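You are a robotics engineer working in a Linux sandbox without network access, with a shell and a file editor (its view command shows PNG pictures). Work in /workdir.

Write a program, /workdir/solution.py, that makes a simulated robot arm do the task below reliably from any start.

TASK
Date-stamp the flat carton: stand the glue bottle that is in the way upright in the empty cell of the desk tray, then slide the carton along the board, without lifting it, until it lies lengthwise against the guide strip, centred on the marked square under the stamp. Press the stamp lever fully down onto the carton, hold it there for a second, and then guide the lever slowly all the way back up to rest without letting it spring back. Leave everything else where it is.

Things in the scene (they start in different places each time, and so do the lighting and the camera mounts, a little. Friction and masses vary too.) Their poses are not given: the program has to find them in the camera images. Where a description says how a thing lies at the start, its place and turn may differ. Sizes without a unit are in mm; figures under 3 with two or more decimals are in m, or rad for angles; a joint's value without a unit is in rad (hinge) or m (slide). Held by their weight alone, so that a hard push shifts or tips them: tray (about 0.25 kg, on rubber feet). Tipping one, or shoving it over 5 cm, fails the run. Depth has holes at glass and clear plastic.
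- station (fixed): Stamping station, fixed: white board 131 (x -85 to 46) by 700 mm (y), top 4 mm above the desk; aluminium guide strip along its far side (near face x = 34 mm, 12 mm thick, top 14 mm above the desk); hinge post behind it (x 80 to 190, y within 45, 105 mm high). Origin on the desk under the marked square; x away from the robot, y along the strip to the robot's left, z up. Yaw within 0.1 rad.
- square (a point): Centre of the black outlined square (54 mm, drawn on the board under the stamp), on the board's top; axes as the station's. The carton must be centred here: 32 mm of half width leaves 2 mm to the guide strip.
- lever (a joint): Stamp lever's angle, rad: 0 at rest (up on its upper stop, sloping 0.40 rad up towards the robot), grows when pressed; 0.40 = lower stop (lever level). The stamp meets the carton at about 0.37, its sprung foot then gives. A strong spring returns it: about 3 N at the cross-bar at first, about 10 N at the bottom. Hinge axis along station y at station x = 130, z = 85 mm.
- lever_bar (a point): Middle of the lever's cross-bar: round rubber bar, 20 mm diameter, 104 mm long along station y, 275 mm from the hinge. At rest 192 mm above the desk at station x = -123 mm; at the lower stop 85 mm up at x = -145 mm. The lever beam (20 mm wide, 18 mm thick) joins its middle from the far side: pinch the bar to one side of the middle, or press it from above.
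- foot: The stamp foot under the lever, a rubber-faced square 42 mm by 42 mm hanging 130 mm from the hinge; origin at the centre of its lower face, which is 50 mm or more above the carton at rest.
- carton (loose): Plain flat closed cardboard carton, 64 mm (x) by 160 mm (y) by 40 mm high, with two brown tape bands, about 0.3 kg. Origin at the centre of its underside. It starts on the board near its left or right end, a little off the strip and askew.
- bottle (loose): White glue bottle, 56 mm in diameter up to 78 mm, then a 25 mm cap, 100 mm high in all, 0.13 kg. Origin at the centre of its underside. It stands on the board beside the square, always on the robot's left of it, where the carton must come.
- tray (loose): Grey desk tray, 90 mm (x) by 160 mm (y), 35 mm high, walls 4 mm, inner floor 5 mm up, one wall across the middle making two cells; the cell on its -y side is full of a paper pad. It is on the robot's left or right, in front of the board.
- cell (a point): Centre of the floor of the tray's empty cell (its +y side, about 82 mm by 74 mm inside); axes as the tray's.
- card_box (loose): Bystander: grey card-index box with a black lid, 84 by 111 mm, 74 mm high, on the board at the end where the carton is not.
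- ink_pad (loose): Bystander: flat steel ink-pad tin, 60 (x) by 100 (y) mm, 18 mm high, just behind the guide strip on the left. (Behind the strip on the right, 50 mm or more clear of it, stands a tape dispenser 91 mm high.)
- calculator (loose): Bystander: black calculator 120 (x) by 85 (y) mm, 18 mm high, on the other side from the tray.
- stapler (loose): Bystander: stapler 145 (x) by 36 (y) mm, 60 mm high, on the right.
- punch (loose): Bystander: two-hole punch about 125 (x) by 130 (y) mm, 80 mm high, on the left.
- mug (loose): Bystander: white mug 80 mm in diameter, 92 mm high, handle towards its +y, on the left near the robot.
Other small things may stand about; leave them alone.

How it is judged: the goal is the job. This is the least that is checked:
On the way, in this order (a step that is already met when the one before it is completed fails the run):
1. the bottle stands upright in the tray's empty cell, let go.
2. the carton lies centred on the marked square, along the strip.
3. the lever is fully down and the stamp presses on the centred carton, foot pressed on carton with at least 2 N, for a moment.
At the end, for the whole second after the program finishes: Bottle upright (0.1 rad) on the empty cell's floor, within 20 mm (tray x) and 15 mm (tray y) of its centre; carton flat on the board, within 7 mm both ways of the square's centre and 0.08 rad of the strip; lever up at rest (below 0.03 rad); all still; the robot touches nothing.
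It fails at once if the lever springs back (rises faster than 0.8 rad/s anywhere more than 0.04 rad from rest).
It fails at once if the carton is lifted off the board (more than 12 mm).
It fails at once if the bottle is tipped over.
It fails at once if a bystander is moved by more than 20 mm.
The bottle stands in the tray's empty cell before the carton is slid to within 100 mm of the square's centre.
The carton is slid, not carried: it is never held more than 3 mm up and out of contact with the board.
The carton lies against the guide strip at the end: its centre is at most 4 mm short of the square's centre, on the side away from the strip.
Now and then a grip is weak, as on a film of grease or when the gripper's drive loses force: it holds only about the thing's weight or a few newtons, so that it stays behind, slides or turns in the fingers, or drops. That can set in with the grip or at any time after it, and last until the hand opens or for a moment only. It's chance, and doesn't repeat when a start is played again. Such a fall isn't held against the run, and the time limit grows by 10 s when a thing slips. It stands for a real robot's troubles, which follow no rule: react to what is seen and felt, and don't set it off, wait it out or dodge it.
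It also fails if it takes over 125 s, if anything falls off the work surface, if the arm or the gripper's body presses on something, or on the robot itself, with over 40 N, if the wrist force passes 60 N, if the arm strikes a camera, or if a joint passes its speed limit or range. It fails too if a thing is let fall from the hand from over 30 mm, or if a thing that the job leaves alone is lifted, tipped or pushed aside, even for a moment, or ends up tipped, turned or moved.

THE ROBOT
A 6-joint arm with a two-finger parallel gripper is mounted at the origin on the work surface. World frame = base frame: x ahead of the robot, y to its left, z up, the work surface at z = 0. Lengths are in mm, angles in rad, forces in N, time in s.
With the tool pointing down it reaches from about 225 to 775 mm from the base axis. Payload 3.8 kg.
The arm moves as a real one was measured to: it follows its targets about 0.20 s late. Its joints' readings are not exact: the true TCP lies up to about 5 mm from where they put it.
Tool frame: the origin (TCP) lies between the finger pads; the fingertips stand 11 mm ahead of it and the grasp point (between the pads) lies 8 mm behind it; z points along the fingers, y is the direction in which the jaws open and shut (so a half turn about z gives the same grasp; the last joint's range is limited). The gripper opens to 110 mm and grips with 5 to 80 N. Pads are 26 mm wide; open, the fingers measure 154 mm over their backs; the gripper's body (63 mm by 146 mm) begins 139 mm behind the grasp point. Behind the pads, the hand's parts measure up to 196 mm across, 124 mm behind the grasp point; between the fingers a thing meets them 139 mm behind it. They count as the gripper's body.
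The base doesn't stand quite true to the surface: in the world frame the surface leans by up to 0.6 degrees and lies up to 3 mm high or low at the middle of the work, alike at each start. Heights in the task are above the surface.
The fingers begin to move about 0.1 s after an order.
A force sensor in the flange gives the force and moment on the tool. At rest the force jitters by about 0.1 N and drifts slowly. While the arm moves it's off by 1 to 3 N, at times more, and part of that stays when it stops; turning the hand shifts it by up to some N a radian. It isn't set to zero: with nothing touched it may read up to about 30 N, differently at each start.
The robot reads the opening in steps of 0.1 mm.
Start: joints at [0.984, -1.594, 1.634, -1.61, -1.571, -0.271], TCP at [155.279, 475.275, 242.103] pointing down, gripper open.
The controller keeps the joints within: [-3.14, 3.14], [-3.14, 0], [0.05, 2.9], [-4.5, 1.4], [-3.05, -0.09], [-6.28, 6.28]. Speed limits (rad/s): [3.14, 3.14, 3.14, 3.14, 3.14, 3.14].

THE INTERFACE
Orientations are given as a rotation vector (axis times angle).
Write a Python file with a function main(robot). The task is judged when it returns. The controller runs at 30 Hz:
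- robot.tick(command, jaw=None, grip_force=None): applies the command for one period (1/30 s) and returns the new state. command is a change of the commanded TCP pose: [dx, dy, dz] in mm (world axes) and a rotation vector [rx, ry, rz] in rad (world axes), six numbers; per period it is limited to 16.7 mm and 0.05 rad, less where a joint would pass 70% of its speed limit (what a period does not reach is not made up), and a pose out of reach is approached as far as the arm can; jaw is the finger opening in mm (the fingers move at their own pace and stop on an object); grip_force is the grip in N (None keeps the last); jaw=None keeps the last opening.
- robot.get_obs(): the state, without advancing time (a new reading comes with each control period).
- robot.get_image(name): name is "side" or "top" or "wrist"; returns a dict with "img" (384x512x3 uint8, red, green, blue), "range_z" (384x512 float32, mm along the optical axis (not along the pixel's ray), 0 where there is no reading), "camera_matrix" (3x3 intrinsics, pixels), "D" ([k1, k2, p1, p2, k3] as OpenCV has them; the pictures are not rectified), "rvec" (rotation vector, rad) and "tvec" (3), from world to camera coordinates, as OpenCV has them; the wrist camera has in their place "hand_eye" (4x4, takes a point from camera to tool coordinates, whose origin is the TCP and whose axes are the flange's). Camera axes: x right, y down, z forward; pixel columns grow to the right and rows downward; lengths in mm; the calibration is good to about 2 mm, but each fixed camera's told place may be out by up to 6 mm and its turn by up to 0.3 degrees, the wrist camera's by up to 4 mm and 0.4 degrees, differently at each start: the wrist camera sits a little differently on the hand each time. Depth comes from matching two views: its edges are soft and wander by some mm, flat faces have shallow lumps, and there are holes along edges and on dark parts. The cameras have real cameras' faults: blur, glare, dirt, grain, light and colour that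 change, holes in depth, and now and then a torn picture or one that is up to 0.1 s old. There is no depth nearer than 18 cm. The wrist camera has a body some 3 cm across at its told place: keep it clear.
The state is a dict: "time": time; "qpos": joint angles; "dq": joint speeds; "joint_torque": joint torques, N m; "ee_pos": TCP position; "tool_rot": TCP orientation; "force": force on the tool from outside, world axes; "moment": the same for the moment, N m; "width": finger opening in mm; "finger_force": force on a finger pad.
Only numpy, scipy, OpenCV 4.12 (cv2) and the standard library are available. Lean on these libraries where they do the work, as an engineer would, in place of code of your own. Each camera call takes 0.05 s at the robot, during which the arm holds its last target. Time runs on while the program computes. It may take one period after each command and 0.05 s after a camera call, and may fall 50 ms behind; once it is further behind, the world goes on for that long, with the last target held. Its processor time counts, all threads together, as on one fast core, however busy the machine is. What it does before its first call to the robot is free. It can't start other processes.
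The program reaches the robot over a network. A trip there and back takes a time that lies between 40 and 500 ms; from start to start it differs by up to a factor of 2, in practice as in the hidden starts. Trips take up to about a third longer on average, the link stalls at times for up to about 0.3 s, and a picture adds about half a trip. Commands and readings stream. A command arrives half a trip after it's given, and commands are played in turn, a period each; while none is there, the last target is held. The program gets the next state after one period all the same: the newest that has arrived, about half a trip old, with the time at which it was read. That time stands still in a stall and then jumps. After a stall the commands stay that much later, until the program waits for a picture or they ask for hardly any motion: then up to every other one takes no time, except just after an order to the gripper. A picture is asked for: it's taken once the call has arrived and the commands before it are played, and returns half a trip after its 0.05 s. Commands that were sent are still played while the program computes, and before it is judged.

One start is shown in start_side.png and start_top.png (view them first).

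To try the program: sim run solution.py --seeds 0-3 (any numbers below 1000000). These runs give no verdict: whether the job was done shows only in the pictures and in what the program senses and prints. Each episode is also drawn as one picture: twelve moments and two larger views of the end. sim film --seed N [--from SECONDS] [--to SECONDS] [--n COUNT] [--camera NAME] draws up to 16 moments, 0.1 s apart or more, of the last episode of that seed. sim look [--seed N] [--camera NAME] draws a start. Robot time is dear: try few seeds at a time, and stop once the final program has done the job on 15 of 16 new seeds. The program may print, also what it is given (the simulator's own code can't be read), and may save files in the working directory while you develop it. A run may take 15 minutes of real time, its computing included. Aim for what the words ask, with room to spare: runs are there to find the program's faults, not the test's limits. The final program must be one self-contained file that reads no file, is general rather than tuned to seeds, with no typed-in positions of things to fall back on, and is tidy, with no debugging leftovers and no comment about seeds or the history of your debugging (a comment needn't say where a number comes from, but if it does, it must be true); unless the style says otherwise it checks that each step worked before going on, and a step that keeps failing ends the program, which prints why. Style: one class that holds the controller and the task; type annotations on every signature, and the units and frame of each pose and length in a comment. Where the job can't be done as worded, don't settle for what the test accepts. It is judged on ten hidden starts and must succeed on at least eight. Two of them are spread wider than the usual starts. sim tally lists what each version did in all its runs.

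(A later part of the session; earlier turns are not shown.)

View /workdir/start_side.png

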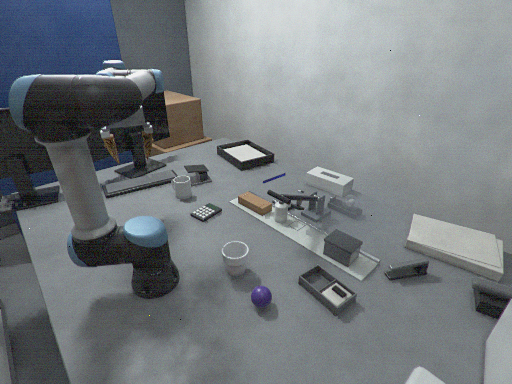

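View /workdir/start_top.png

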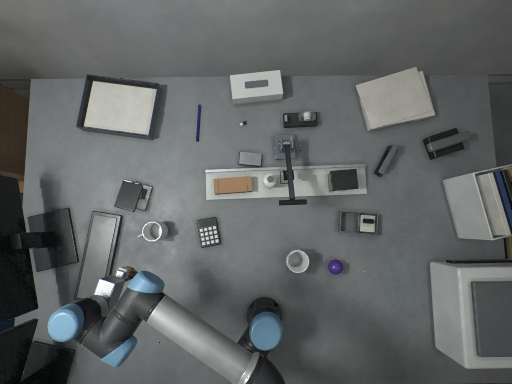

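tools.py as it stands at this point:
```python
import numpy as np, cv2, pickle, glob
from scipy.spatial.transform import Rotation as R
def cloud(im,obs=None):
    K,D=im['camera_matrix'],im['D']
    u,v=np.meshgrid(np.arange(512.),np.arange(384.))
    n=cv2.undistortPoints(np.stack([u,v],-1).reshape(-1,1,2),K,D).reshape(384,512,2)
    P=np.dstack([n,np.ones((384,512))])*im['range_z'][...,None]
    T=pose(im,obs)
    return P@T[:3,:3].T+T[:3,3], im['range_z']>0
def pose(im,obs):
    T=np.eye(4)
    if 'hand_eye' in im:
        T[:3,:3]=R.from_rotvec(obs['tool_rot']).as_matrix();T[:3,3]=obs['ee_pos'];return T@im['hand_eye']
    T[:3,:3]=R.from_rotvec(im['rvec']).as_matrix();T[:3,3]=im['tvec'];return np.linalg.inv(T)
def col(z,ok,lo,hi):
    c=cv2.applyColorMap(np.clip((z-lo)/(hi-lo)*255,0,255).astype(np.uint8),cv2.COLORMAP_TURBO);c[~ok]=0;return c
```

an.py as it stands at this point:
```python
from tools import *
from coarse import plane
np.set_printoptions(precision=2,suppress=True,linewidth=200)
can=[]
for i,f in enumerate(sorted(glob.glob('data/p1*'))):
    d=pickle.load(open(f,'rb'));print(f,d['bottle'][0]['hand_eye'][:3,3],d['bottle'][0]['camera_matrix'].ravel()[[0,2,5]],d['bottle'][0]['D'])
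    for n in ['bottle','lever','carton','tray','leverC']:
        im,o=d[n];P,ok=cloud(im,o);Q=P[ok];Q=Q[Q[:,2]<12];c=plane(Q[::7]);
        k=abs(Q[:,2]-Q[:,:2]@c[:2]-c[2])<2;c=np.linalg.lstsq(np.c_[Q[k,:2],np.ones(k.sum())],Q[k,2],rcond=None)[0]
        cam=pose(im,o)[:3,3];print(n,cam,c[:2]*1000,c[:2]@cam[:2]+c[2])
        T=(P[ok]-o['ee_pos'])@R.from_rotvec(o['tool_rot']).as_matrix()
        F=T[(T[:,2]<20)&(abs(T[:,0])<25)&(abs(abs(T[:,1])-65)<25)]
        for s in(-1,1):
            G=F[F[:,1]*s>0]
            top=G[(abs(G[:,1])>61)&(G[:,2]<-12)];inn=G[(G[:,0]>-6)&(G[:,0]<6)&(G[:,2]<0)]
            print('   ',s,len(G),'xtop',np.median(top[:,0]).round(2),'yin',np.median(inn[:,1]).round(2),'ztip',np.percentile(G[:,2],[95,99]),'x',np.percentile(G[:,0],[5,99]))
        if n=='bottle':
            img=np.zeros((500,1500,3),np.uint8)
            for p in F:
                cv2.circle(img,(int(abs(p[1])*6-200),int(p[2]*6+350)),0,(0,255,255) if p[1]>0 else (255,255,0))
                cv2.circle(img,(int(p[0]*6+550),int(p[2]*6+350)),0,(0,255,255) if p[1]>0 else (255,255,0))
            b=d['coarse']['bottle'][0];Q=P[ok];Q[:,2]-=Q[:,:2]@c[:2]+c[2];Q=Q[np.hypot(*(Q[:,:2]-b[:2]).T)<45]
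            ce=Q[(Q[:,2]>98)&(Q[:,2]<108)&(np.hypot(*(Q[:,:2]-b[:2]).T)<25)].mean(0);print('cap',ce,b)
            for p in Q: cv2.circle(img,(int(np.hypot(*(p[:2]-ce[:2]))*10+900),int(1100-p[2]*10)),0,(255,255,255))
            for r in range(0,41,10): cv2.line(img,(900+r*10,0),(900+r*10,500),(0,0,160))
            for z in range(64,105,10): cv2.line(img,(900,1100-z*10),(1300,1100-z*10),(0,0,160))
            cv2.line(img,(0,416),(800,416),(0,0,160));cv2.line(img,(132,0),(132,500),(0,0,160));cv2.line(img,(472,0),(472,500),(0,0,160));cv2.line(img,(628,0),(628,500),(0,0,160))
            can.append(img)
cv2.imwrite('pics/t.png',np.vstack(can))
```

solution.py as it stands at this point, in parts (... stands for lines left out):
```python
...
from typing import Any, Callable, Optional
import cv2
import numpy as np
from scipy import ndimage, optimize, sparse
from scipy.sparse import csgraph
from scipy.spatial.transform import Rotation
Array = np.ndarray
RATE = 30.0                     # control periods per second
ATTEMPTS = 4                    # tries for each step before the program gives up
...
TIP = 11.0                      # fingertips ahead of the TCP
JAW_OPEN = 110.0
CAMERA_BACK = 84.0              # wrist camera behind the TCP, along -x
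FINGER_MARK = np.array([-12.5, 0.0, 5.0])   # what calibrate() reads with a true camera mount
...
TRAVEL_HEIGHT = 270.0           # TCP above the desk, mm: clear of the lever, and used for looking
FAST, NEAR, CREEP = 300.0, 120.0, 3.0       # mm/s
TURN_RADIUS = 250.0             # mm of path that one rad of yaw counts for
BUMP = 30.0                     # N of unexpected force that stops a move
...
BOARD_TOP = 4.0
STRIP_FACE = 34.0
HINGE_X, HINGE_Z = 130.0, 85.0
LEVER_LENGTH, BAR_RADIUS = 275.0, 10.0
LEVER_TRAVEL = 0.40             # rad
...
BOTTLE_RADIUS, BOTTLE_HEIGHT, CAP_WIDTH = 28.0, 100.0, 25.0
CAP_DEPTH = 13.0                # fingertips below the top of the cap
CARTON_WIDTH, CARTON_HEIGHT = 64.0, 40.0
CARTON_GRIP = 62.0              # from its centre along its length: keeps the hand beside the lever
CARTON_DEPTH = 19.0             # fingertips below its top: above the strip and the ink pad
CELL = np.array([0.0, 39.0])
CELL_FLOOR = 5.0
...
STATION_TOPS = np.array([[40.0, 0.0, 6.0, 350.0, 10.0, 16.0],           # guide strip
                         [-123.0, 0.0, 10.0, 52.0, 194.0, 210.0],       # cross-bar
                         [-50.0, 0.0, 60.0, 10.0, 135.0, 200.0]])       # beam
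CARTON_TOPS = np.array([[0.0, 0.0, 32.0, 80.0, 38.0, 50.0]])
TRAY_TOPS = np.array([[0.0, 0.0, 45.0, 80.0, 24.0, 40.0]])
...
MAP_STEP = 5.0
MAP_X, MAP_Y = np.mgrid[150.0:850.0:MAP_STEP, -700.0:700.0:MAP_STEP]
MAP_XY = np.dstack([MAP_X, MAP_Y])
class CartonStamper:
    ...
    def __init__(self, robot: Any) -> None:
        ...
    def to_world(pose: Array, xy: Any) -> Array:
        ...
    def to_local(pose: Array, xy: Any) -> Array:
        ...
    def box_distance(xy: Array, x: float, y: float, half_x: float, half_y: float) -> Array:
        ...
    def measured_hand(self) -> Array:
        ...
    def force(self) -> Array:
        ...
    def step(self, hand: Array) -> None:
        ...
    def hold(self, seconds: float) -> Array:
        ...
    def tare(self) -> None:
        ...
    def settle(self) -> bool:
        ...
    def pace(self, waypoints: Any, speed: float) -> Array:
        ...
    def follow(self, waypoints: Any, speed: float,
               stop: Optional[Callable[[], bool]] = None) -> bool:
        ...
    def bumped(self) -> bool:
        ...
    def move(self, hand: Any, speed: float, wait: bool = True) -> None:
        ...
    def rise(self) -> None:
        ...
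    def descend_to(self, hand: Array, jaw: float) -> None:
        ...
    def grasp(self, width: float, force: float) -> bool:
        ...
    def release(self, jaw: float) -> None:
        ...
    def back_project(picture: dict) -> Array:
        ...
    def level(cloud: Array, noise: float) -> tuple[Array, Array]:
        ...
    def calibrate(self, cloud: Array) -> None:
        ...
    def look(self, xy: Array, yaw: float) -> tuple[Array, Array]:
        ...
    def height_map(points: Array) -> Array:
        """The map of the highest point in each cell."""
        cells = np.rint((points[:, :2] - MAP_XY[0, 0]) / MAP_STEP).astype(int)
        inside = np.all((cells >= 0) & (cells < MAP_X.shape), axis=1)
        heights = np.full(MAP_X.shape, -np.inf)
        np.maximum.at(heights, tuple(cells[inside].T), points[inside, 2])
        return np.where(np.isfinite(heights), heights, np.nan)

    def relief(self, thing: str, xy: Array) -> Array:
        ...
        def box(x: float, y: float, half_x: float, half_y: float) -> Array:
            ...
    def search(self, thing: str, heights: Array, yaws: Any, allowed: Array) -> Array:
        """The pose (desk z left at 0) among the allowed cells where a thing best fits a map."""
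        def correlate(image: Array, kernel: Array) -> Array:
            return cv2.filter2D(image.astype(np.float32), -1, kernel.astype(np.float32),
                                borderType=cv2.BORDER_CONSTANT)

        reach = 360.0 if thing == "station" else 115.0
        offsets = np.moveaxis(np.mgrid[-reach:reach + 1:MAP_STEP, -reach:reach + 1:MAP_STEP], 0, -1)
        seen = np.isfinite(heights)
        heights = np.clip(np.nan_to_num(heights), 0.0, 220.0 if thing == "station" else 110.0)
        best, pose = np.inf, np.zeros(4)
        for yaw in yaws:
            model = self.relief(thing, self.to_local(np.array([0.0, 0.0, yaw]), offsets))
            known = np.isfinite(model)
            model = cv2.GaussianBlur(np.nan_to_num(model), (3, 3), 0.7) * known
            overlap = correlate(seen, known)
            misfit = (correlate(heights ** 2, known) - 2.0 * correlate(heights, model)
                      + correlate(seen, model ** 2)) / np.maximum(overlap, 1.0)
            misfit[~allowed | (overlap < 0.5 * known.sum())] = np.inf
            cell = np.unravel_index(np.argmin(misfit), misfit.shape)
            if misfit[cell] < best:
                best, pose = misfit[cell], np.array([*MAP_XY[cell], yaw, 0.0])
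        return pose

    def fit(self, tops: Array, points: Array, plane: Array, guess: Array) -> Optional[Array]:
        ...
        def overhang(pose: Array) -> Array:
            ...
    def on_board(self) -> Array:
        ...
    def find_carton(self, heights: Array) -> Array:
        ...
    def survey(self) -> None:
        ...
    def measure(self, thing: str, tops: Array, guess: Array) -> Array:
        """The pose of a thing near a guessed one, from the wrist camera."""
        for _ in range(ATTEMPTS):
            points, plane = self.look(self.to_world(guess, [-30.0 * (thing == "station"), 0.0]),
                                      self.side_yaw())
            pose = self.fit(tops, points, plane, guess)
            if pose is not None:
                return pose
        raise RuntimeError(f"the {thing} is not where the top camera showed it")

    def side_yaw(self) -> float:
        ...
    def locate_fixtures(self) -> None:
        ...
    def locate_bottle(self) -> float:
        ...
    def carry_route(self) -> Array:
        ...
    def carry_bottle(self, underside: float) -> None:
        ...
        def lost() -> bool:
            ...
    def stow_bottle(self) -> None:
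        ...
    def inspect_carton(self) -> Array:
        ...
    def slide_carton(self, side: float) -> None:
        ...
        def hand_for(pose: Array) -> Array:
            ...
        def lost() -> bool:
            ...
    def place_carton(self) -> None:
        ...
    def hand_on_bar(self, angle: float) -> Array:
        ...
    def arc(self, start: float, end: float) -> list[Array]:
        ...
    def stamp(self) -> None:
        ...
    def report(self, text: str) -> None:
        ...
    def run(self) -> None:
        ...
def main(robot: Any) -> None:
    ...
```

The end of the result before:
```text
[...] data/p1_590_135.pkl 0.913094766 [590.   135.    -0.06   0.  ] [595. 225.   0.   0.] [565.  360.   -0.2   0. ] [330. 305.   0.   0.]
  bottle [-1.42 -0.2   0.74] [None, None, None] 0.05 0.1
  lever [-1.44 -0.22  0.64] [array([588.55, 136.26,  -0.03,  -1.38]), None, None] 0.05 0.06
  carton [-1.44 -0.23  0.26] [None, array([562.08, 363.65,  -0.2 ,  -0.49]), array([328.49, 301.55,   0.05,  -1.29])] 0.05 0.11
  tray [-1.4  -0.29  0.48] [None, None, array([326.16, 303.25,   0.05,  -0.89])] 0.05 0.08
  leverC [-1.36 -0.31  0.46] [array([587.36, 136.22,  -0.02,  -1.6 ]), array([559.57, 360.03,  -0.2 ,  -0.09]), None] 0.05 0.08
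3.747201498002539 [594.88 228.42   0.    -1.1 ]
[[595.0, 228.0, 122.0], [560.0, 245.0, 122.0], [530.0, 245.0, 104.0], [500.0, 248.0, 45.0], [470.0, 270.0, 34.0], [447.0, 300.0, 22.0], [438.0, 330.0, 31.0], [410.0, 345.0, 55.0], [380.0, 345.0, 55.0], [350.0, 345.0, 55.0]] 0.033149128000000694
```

```bash
cd /workdir; cat > off2.py <<'E'
exec(open('off.py').read().split('for f in')[0])
from tools import col;import cv2
o=[]
for f in sorted(glob.glob('data/p1*')):
    d=pickle.load(open(f,'rb'));r=Fake(d);c=S.CartonStamper(r);c.survey()
    H=c.desk_map;o.append(cv2.resize(col(np.nan_to_num(H),np.isfinite(H),-10,110)[::-1,::-1],None,fx=5,fy=5,interpolation=0))
cv2.imwrite('pics/t.png',np.vstack(o))
E
python3 off2.py
```

View /workdir/pics/t.png

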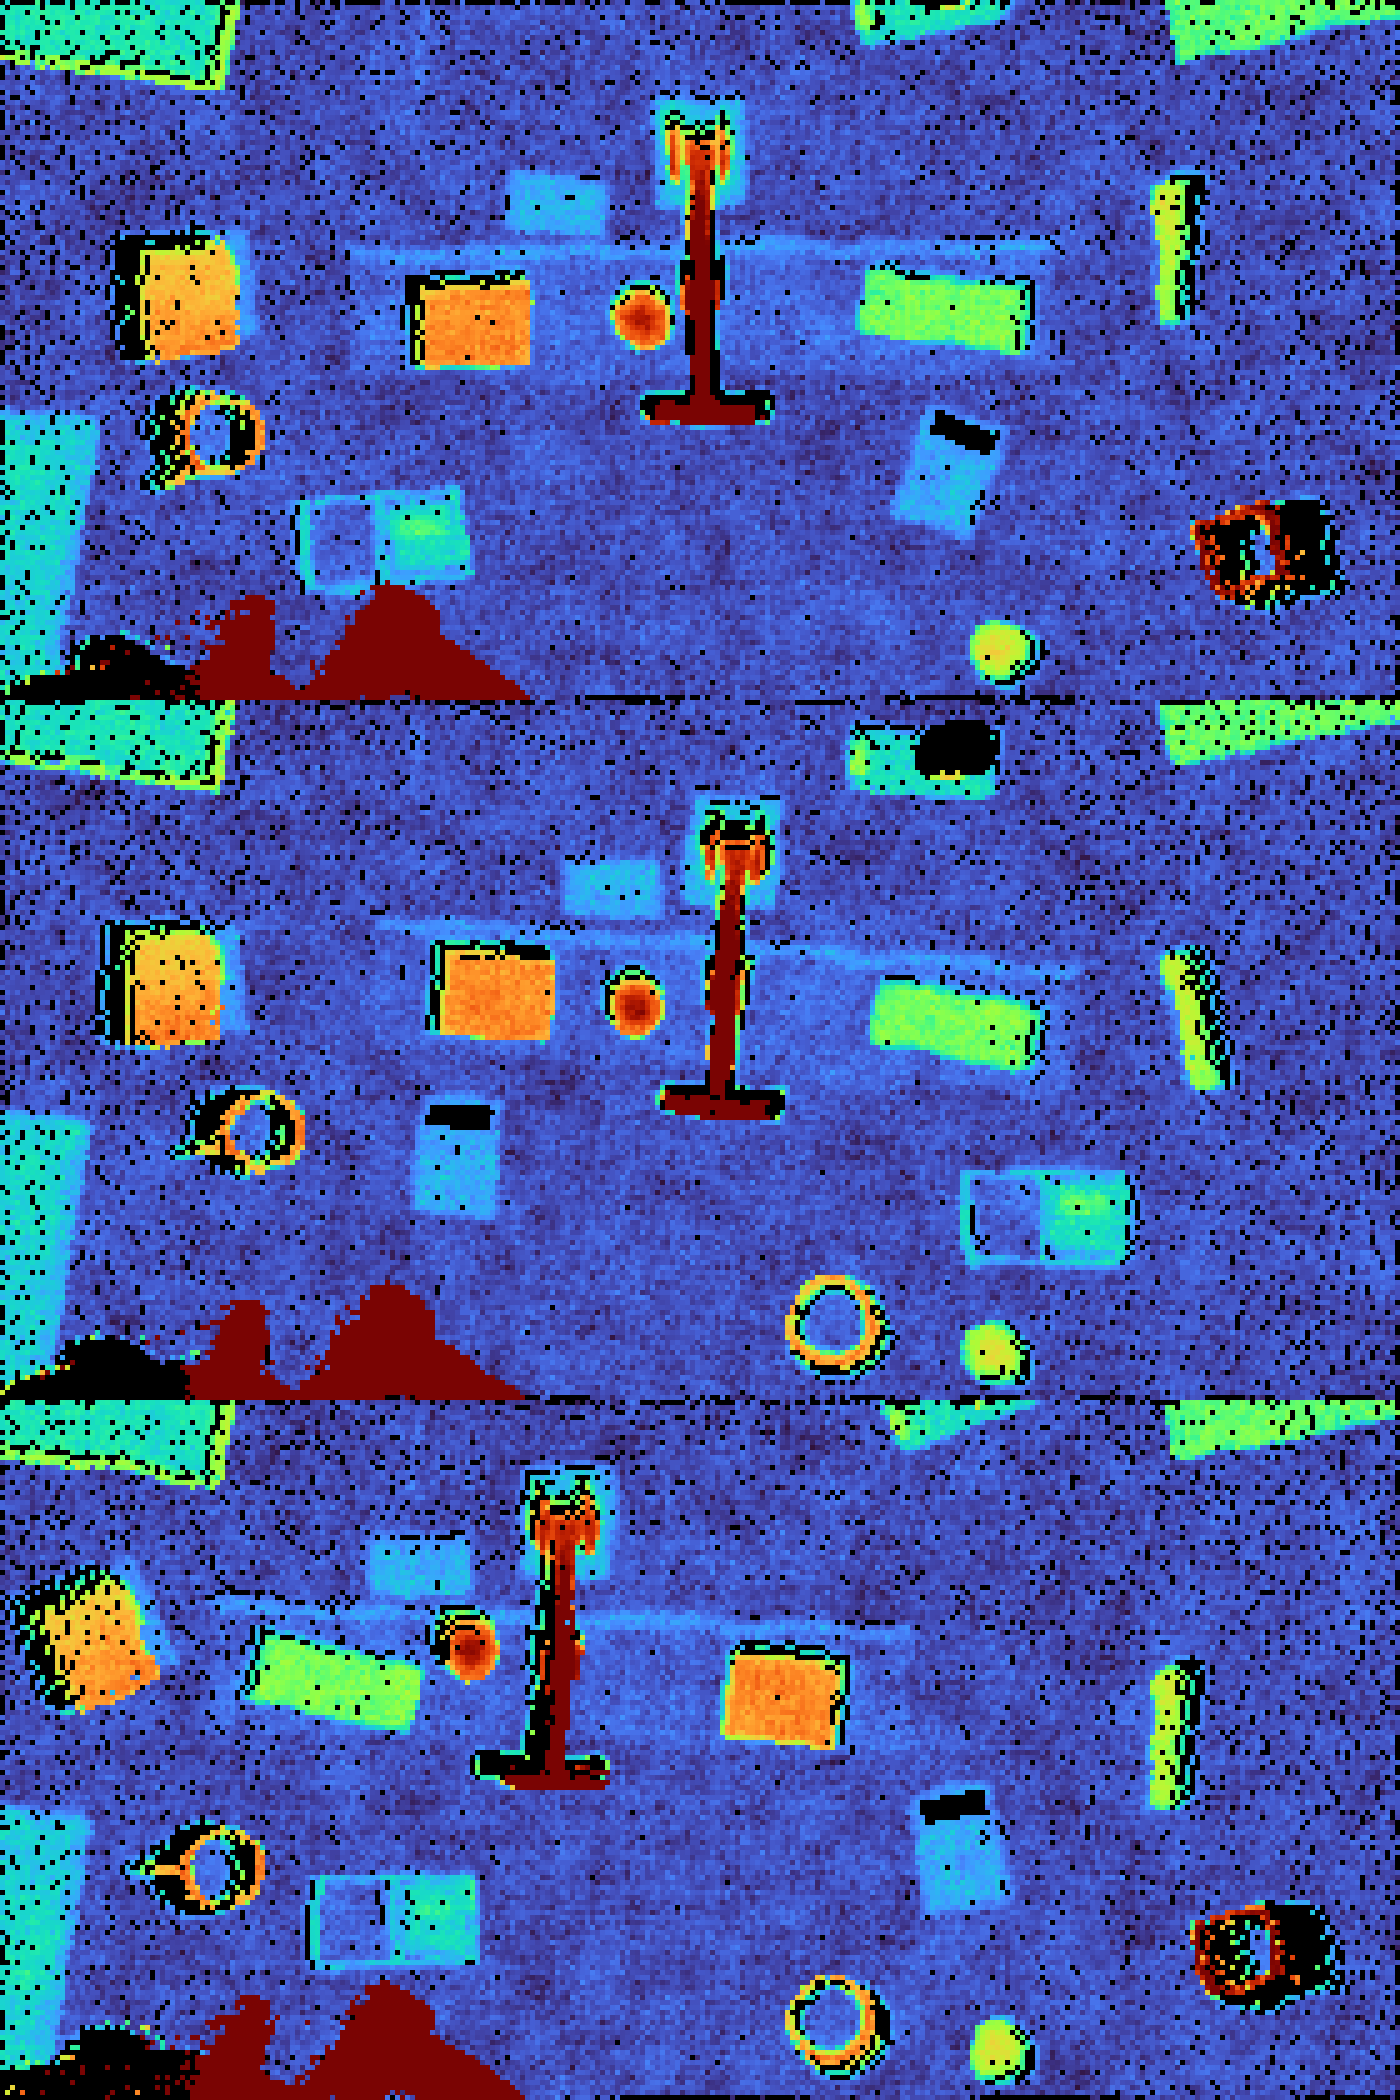

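```bash
cd /workdir; python3 - <<'E'
s=open('solution.py').read()
s=s.replace('''        """The map of the highest point in each cell."""
        cells = np.rint((points[:, :2] - MAP_XY[0, 0]) / MAP_STEP).astype(int)
        inside = np.all((cells >= 0) & (cells < MAP_X.shape), axis=1)
''','''        """The map of the highest point in each cell, leaving out the arm overhead."""
        cells = np.rint((points[:, :2] - MAP_XY[0, 0]) / MAP_STEP).astype(int)
        inside = np.all((cells >= 0) & (cells < MAP_X.shape), axis=1) & (points[:, 2] < 220.0)
''')
open('solution.py','w').write(s)
E
cat > wrap.txt <<'E'

import pickle, time as _t
class _Rec:
    def __init__(s,r): s.r=r;s.log=[];s.ims=[];s.c=None
    def get_obs(s): return s.r.get_obs()
    def get_image(s,n):
        im=s.r.get_image(n);s.ims.append((n,im,s.r.get_obs()));return im
    def tick(s,c,j=None,g=None):
        import sys
        o=s.r.tick(c,j,g);f=sys._getframe(1);n=[]
        while f and len(n)<5: n.append(f.f_code.co_name);f=f.f_back
        s.log.append((o,s.c.hand+np.array([c[0],c[1],c[2],c[5]]),j,s.c.force_zero.copy(),'<'.join(n[1:])));return o
def main(robot):
    r=_Rec(robot);c=CartonStamper(r);r.c=c
    try: c.run()
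    finally:
        name='data/r_%d_%d_%d.pkl'%(_t.time()%1e5,c.station[0],c.station[1])
        print(name,'station',c.station.round(2),'tray',c.tray.round(2),'mount',np.median(c.mount_errors,0).round(1))
        pickle.dump(dict(log=r.log,ims=r.ims,station=c.station,tray=c.tray,mount=c.mount_errors),open(name,'wb'))
E
cat > dev.sh <<'E'
cat solution.py wrap.txt > dev.py; sim run dev.py --seeds $1
E
cat > off3.py <<'E'
exec(open('off.py').read().split('for f in')[0])
import re
src=open('solution.py').read().replace("        return pose\n\n    def fit","        self.best=best\n        return pose\n\n    def fit")
exec(src)
for f in sorted(glob.glob('data/p*')+glob.glob('data/r_*')):
    d=pickle.load(open(f,'rb'))
    if 'ims' in d: d={'top':d['ims'][0][1],'bottle':(0,d['ims'][0][2])}
    if 'obs' in d: d['bottle']=(0,d['obs'])
    c=CartonStamper(Fake(d));c.survey();out=[]
    H=c.desk_map;anyw=np.hypot(MAP_X,MAP_Y)<800;L=c.to_local(c.station,MAP_XY)
    for n,p,y,al in (('station',c.station,np.linspace(-.18,.18,13),anyw),('bottle',c.bottle,[0],c.on_board()&(L[...,1]>30)),('carton',c.carton,c.station[2]+np.linspace(-.5,.5,15),c.on_board()),('tray',c.tray,np.linspace(-.8,.8,17),anyw&(L[...,0]<100)&~c.on_board())):
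        c.search(n,H,y,al);b=c.best;q=c.search(n,H,y,al&(np.linalg.norm(MAP_XY-p[:2],axis=-1)>(100 if n=='tray' else 40)))
        out.append('%s %s %.1f/%.1f'%(n,c.to_local(c.station,p[:2]).round() if n!='station' else p[:3],b**.5,c.best**.5))
    print(f[5:],*out,q[:2])
E
python3 off3.py; bash dev.sh 3
```

```text
p0_13450999.pkl station [595.    50.    -0.09] 18.6/31.1 bottle [-32.  72.] 13.8/38.3 carton [ -38. -194.] 7.0/17.5 tray [-204. -410.] 6.2/9.3 [420. 325.]
p1_555_-5.pkl station [555.  -5.   0.] 11.8/30.3 bottle [-30.  60.] 15.2/37.9 carton [ -20. -240.] 6.9/16.2 tray [-245.  320.] 7.3/9.5 [390. 685.]
p1_565_-30.pkl station [565.   -30.    -0.09] 18.9/30.8 bottle [-33.  87.] 12.6/39.4 carton [ -20. -228.] 7.3/15.8 tray [-206. -335.] 6.3/9.7 [385. 275.]
p1_590_135.pkl station [590.   135.    -0.06] 20.4/30.7 bottle [-0. 90.] 18.7/32.8 carton [-38. 223.] 7.9/16.1 tray [-275.  154.] 6.1/9.5 [ 380. -230.]
seed 3: ran (40.49 s, 0.93 s of it while the program computed)
  peaks (forces smoothed over 0.04 s; joint_speed as a share of its limit): {'wrist_N': 3.91, 'joint_speed': 0.29}
  printed:
     11.0 s  bottle [ 190.9 -320.2] mm from the cell, 3.7 mm up
     18.0 s  bottle [ 190.3 -319.9] mm from the cell, 3.9 mm up
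     25.0 s  bottle [ 189.7 -319.7] mm from the cell, 3.9 mm up
     32.0 s  bottle [ 189.1 -320. ] mm from the cell, 4.0 mm up
     39.0 s  bottle [ 188.3 -319.9] mm from the cell, 3.9 mm up
     39.0 s  stopped: the bottle could not be stood in the cell
    data/r_14233_559_1.pkl station [ 5.5908e+02  1.4600e+00  2.0000e-02 -2.6900e+00] tray [ 3.0749e+02  3.1915e+02  1.1000e-01 -1.0300e+00] mount [ 1.7  0.7 -2. ]
seed 3 drawn, picture: /workdir/pics/film_5_3.png
1 run
```

```bash
cd /workdir; cat > lg.py <<'E'
import pickle,sys,glob,numpy as np
np.set_printoptions(precision=1,suppress=True,linewidth=200,floatmode='fixed')
f=sorted(glob.glob('data/r_*'+sys.argv[1]+'*'))[-1];d=pickle.load(open(f,'rb'));a,b,k=map(float,sys.argv[2:5])
for o,h,j,z,n in d['log'][::int(k)]:
    if a<=o['time']<=b: print('%.2f'%o['time'],o['ee_pos'],h[:3]-o['ee_pos'],o['force']-z,'w%.1f/%d f%.1f'%(o['width'],j,o['finger_force']),n[:28])
E
python3 lg.py 559 12.5 16.5 2; sim film --seed 3 --from 12.5 --to 16 --n 8 --camera wrist
```

```text
12.56 [529.0  60.4 215.9] [ -0.9   0.2 -81.1] [ 1.5 -0.4  1.1] w50.0/50 f0.0 follow<move<descend_to<carry
12.62 [529.0  60.5 199.4] [ -0.9   0.2 -65.1] [ 0.2 -1.1  0.2] w50.0/50 f0.0 follow<move<descend_to<carry
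12.69 [529.0  60.5 183.4] [ -0.9   0.1 -50.4] [-0.0  0.3  0.6] w50.0/50 f0.0 follow<move<descend_to<carry
12.76 [528.8  60.6 169.1] [ -0.7   0.1 -38.8] [ 0.3 -0.8 -0.6] w50.0/50 f0.0 follow<move<descend_to<carry
12.82 [528.6  60.6 157.3] [ -0.5   0.1 -30.7] [ 0.2 -0.5 -1.0] w50.0/50 f0.0 follow<move<descend_to<carry
12.88 [528.4  60.6 149.3] [ -0.3   0.1 -26.5] [ 0.6 -0.2 -1.1] w50.0/50 f0.0 follow<move<descend_to<carry
12.96 [528.2  60.6 142.1] [ -0.1   0.0 -23.2] [ 1.0 -0.4 -0.5] w50.0/50 f0.0 follow<move<descend_to<carry
12.99 [528.2  60.7 140.0] [ -0.1   0.0 -25.0] [ 0.4 -0.1 -0.4] w50.0/50 f0.0 follow<move<descend_to<carry
13.09 [528.2  60.6 135.5] [ -0.1   0.0 -24.4] [ 0.0 -0.1  0.5] w50.0/50 f0.0 follow<move<descend_to<carry
13.15 [528.2  60.6 133.1] [ -0.1   0.0 -25.9] [ 0.6 -0.6  0.3] w50.0/50 f0.0 follow<move<descend_to<carry
13.22 [528.3  60.6 130.1] [ -0.1   0.0 -26.6] [-0.0 -0.6  0.7] w50.0/50 f0.0 follow<move<descend_to<carry
13.29 [528.2  60.6 126.2] [ -0.1   0.0 -25.3] [-0.4 -0.9  0.2] w50.0/50 f0.0 follow<move<descend_to<carry
13.36 [528.2  60.6 122.5] [ -0.1   0.0 -23.0] [ 0.4 -0.5  0.7] w50.0/50 f0.0 follow<move<descend_to<carry
13.42 [528.2  60.6 119.2] [ -0.1   0.0 -19.8] [-0.0 -0.7  0.6] w50.0/50 f0.0 settle<move<descend_to<carry
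13.47 [528.2  60.6 116.4] [ -0.1   0.0 -16.9] [ 0.7 -0.4  0.6] w50.0/50 f0.0 settle<move<descend_to<carry
13.56 [528.2  60.6 111.1] [ -0.1   0.0 -11.7] [-0.1 -0.4 -0.6] w50.0/50 f0.0 settle<move<descend_to<carry
13.62 [528.2  60.6 107.9] [-0.1  0.0 -8.4] [ 0.3 -0.9 -0.5] w50.0/50 f0.0 settle<move<descend_to<carry
13.69 [528.1  60.6 104.4] [ 0.0  0.0 -5.0] [-0.0 -0.6  0.4] w50.0/50 f0.0 settle<move<descend_to<carry
13.75 [528.1  60.6 102.4] [-0.0  0.0 -3.0] [-0.4 -0.9  0.7] w50.0/50 f0.0 settle<move<descend_to<carry
13.82 [528.1  60.6 100.9] [ 0.0  0.0 -1.5] [ 0.2 -0.9  0.6] w50.0/50 f0.0 settle<move<descend_to<carry
13.89 [528.1  60.7 100.2] [ 0.0 -0.0 -0.8] [ 0.1 -0.6  0.4] w50.0/50 f0.0 settle<move<descend_to<carry
13.96 [528.1  60.6  99.8] [-0.0  0.0 -0.4] [ 0.1 -0.2  0.6] w50.0/50 f0.0 settle<move<descend_to<carry
14.03 [528.1  60.7  99.7] [-0.0 -0.0 -0.2] [-0.0 -0.4  0.6] w50.0/50 f0.0 hold<tare<descend_to<carry_b
14.09 [528.2  60.7  99.6] [-0.0  0.0 -0.1] [-0.1 -0.2  0.5] w50.0/50 f0.0 hold<tare<descend_to<carry_b
14.15 [528.1  60.6  99.5] [-0.0  0.0 -0.0] [ 0.1  0.1 -0.1] w50.0/0 f0.0 grasp<carry_bottle<stow_bott
14.22 [528.1  60.7  99.4] [-0.0 -0.0 -0.0] [ 0.3  0.1 -0.0] w50.0/0 f0.0 grasp<carry_bottle<stow_bott
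14.28 [528.1  60.6  99.4] [-0.0  0.0  0.0] [ 0.2  0.1 -0.0] w50.0/0 f0.0 grasp<carry_bottle<stow_bott
14.35 [528.1  60.6  99.4] [-0.0  0.0 -0.0] [ 0.2 -0.2 -0.1] w50.0/0 f0.0 grasp<carry_bottle<stow_bott
14.43 [528.1  60.6  99.4] [-0.0  0.0 -0.0] [ 0.3  0.3 -0.1] w50.0/0 f0.0 grasp<carry_bottle<stow_bott
14.49 [528.1  60.6  99.4] [-0.0  0.0 -0.0] [0.3 0.2 0.0] w46.9/0 f0.0 grasp<carry_bottle<stow_bott
14.56 [528.1  60.6  99.4] [-0.0  0.0 -0.0] [ 0.5  0.1 -0.3] w27.1/0 f0.5 grasp<carry_bottle<stow_bott
14.62 [528.3  60.7  99.6] [-0.2  0.0 -0.2] [-0.2  0.2  2.5] w19.2/0 f25.4 grasp<carry_bottle<stow_bott
14.69 [528.3  60.6  99.6] [-0.2  0.0 -0.2] [-0.3  0.2  2.6] w19.2/0 f25.4 grasp<carry_bottle<stow_bott
14.75 [528.3  60.6  99.6] [-0.2  0.1 -0.2] [-0.2  0.3  2.4] w19.2/0 f25.4 grasp<carry_bottle<stow_bott
14.82 [528.3  60.6  99.6] [-0.2  0.1 -0.2] [-0.2  0.4  2.6] w19.2/50 f25.4 release<carry_bottle<stow_bo
14.89 [528.3  60.6  99.6] [-0.2  0.0 -0.2] [-0.4  0.5  2.5] w19.2/50 f25.4 release<carry_bottle<stow_bo
14.94 [528.3  60.6  99.6] [-0.2  0.0 -0.2] [-0.2  0.3  2.4] w19.2/50 f25.4 release<carry_bottle<stow_bo
15.02 [528.3  60.6  99.6] [-0.2  0.0 -0.2] [-0.3  0.1  2.5] w19.2/50 f25.4 release<carry_bottle<stow_bo
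15.09 [528.3  60.7  99.7] [-0.2  0.0 -0.2] [-0.1  0.2  2.4] w19.2/50 f25.4 release<carry_bottle<stow_bo
15.15 [528.3  60.6  99.6] [-0.2  0.0 -0.2] [-0.2  0.3  2.6] w19.2/50 f25.4 release<carry_bottle<stow_bo
15.20 [528.3  60.6  99.6] [-0.2  0.0 -0.2] [ 0.4 -0.0  3.1] w24.0/50 f1.0 release<carry_bottle<stow_bo
15.28 [528.2  60.7  99.5] [-0.1  0.0 -0.1] [-0.1  0.0 -0.3] w44.3/50 f0.0 release<carry_bottle<stow_bo
15.35 [528.2  60.6  99.5] [-0.1  0.0  0.4] [-0.1  0.1 -0.2] w48.5/50 f0.0 follow<rise<release<carry_bo
15.42 [528.2  60.7  99.5] [-0.0  0.0  3.7] [ 0.0  0.2 -0.0] w49.6/50 f0.0 follow<rise<release<carry_bo
15.49 [528.1  60.7  99.4] [-0.0  0.0 10.3] [-0.3  0.0 -0.3] w49.9/50 f0.0 follow<rise<release<carry_bo
15.56 [528.1  60.7  99.4] [-0.0 -0.0 20.2] [0.1 0.2 0.0] w50.0/50 f0.0 follow<rise<release<carry_bo
15.62 [528.1  60.6  99.4] [-0.0  0.0 33.3] [0.1 0.1 0.0] w50.0/50 f0.0 follow<rise<release<carry_bo
15.68 [528.2  60.6  99.4] [-0.0  0.1 49.8] [ 0.0  0.2 -0.2] w50.0/50 f0.0 follow<rise<release<carry_bo
15.77 [528.1  60.7 100.2] [ 0.1 -0.0 68.4] [ 0.5  0.2 -1.1] w50.0/50 f0.0 follow<rise<release<carry_bo
15.82 [528.0  60.7 102.1] [ 0.2 -0.0 86.2] [ 0.4 -0.6 -1.5] w50.0/50 f0.0 follow<rise<release<carry_bo
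15.89 [528.0  60.7 106.4] [  0.2   0.0 101.6] [ 0.3 -0.5 -2.1] w50.0/50 f0.0 follow<rise<release<carry_bo
15.96 [528.0  60.7 113.5] [  0.1  -0.0 112.7] [ 0.6 -0.5 -1.9] w50.0/50 f0.0 follow<rise<release<carry_bo
16.02 [528.2  60.6 123.6] [ -0.1   0.0 117.3] [-0.2 -0.9 -2.9] w50.0/50 f0.0 follow<rise<release<carry_bo
16.07 [528.3  60.6 131.5] [ -0.2   0.0 121.0] [-1.2 -0.4 -3.6] w50.0/50 f0.0 follow<rise<release<carry_bo
16.14 [528.6  60.6 148.6] [ -0.5   0.1 112.2] [-0.5 -0.3 -1.6] w50.0/50 f0.0 follow<rise<release<carry_bo
16.23 [529.0  60.5 172.7] [-0.9  0.1 92.9] [ 1.8 -0.9  0.3] w50.0/50 f0.0 follow<rise<release<carry_bo
16.29 [529.2  60.5 188.9] [-1.1  0.2 78.4] [-0.1 -0.5  0.2] w50.0/50 f0.0 follow<rise<release<carry_bo
16.36 [529.4  60.5 206.9] [-1.2 -1.2 60.4] [-0.2 -1.1 -0.3] w50.0/110 f0.0 follow<move<look<locate_bott
16.41 [529.4  60.5 219.4] [-1.1 -5.5 47.9] [-1.5 -0.7  0.0] w50.0/110 f0.0 follow<move<look<locate_bott
16.48 [529.2  60.5 235.6] [ -0.8 -12.6  31.7] [ 0.3 -0.3 -0.8] w50.0/110 f0.0 follow<move<look<locate_bott
picture: /workdir/pics/part_0_3.png
```

View /workdir/pics/part_0_3.png

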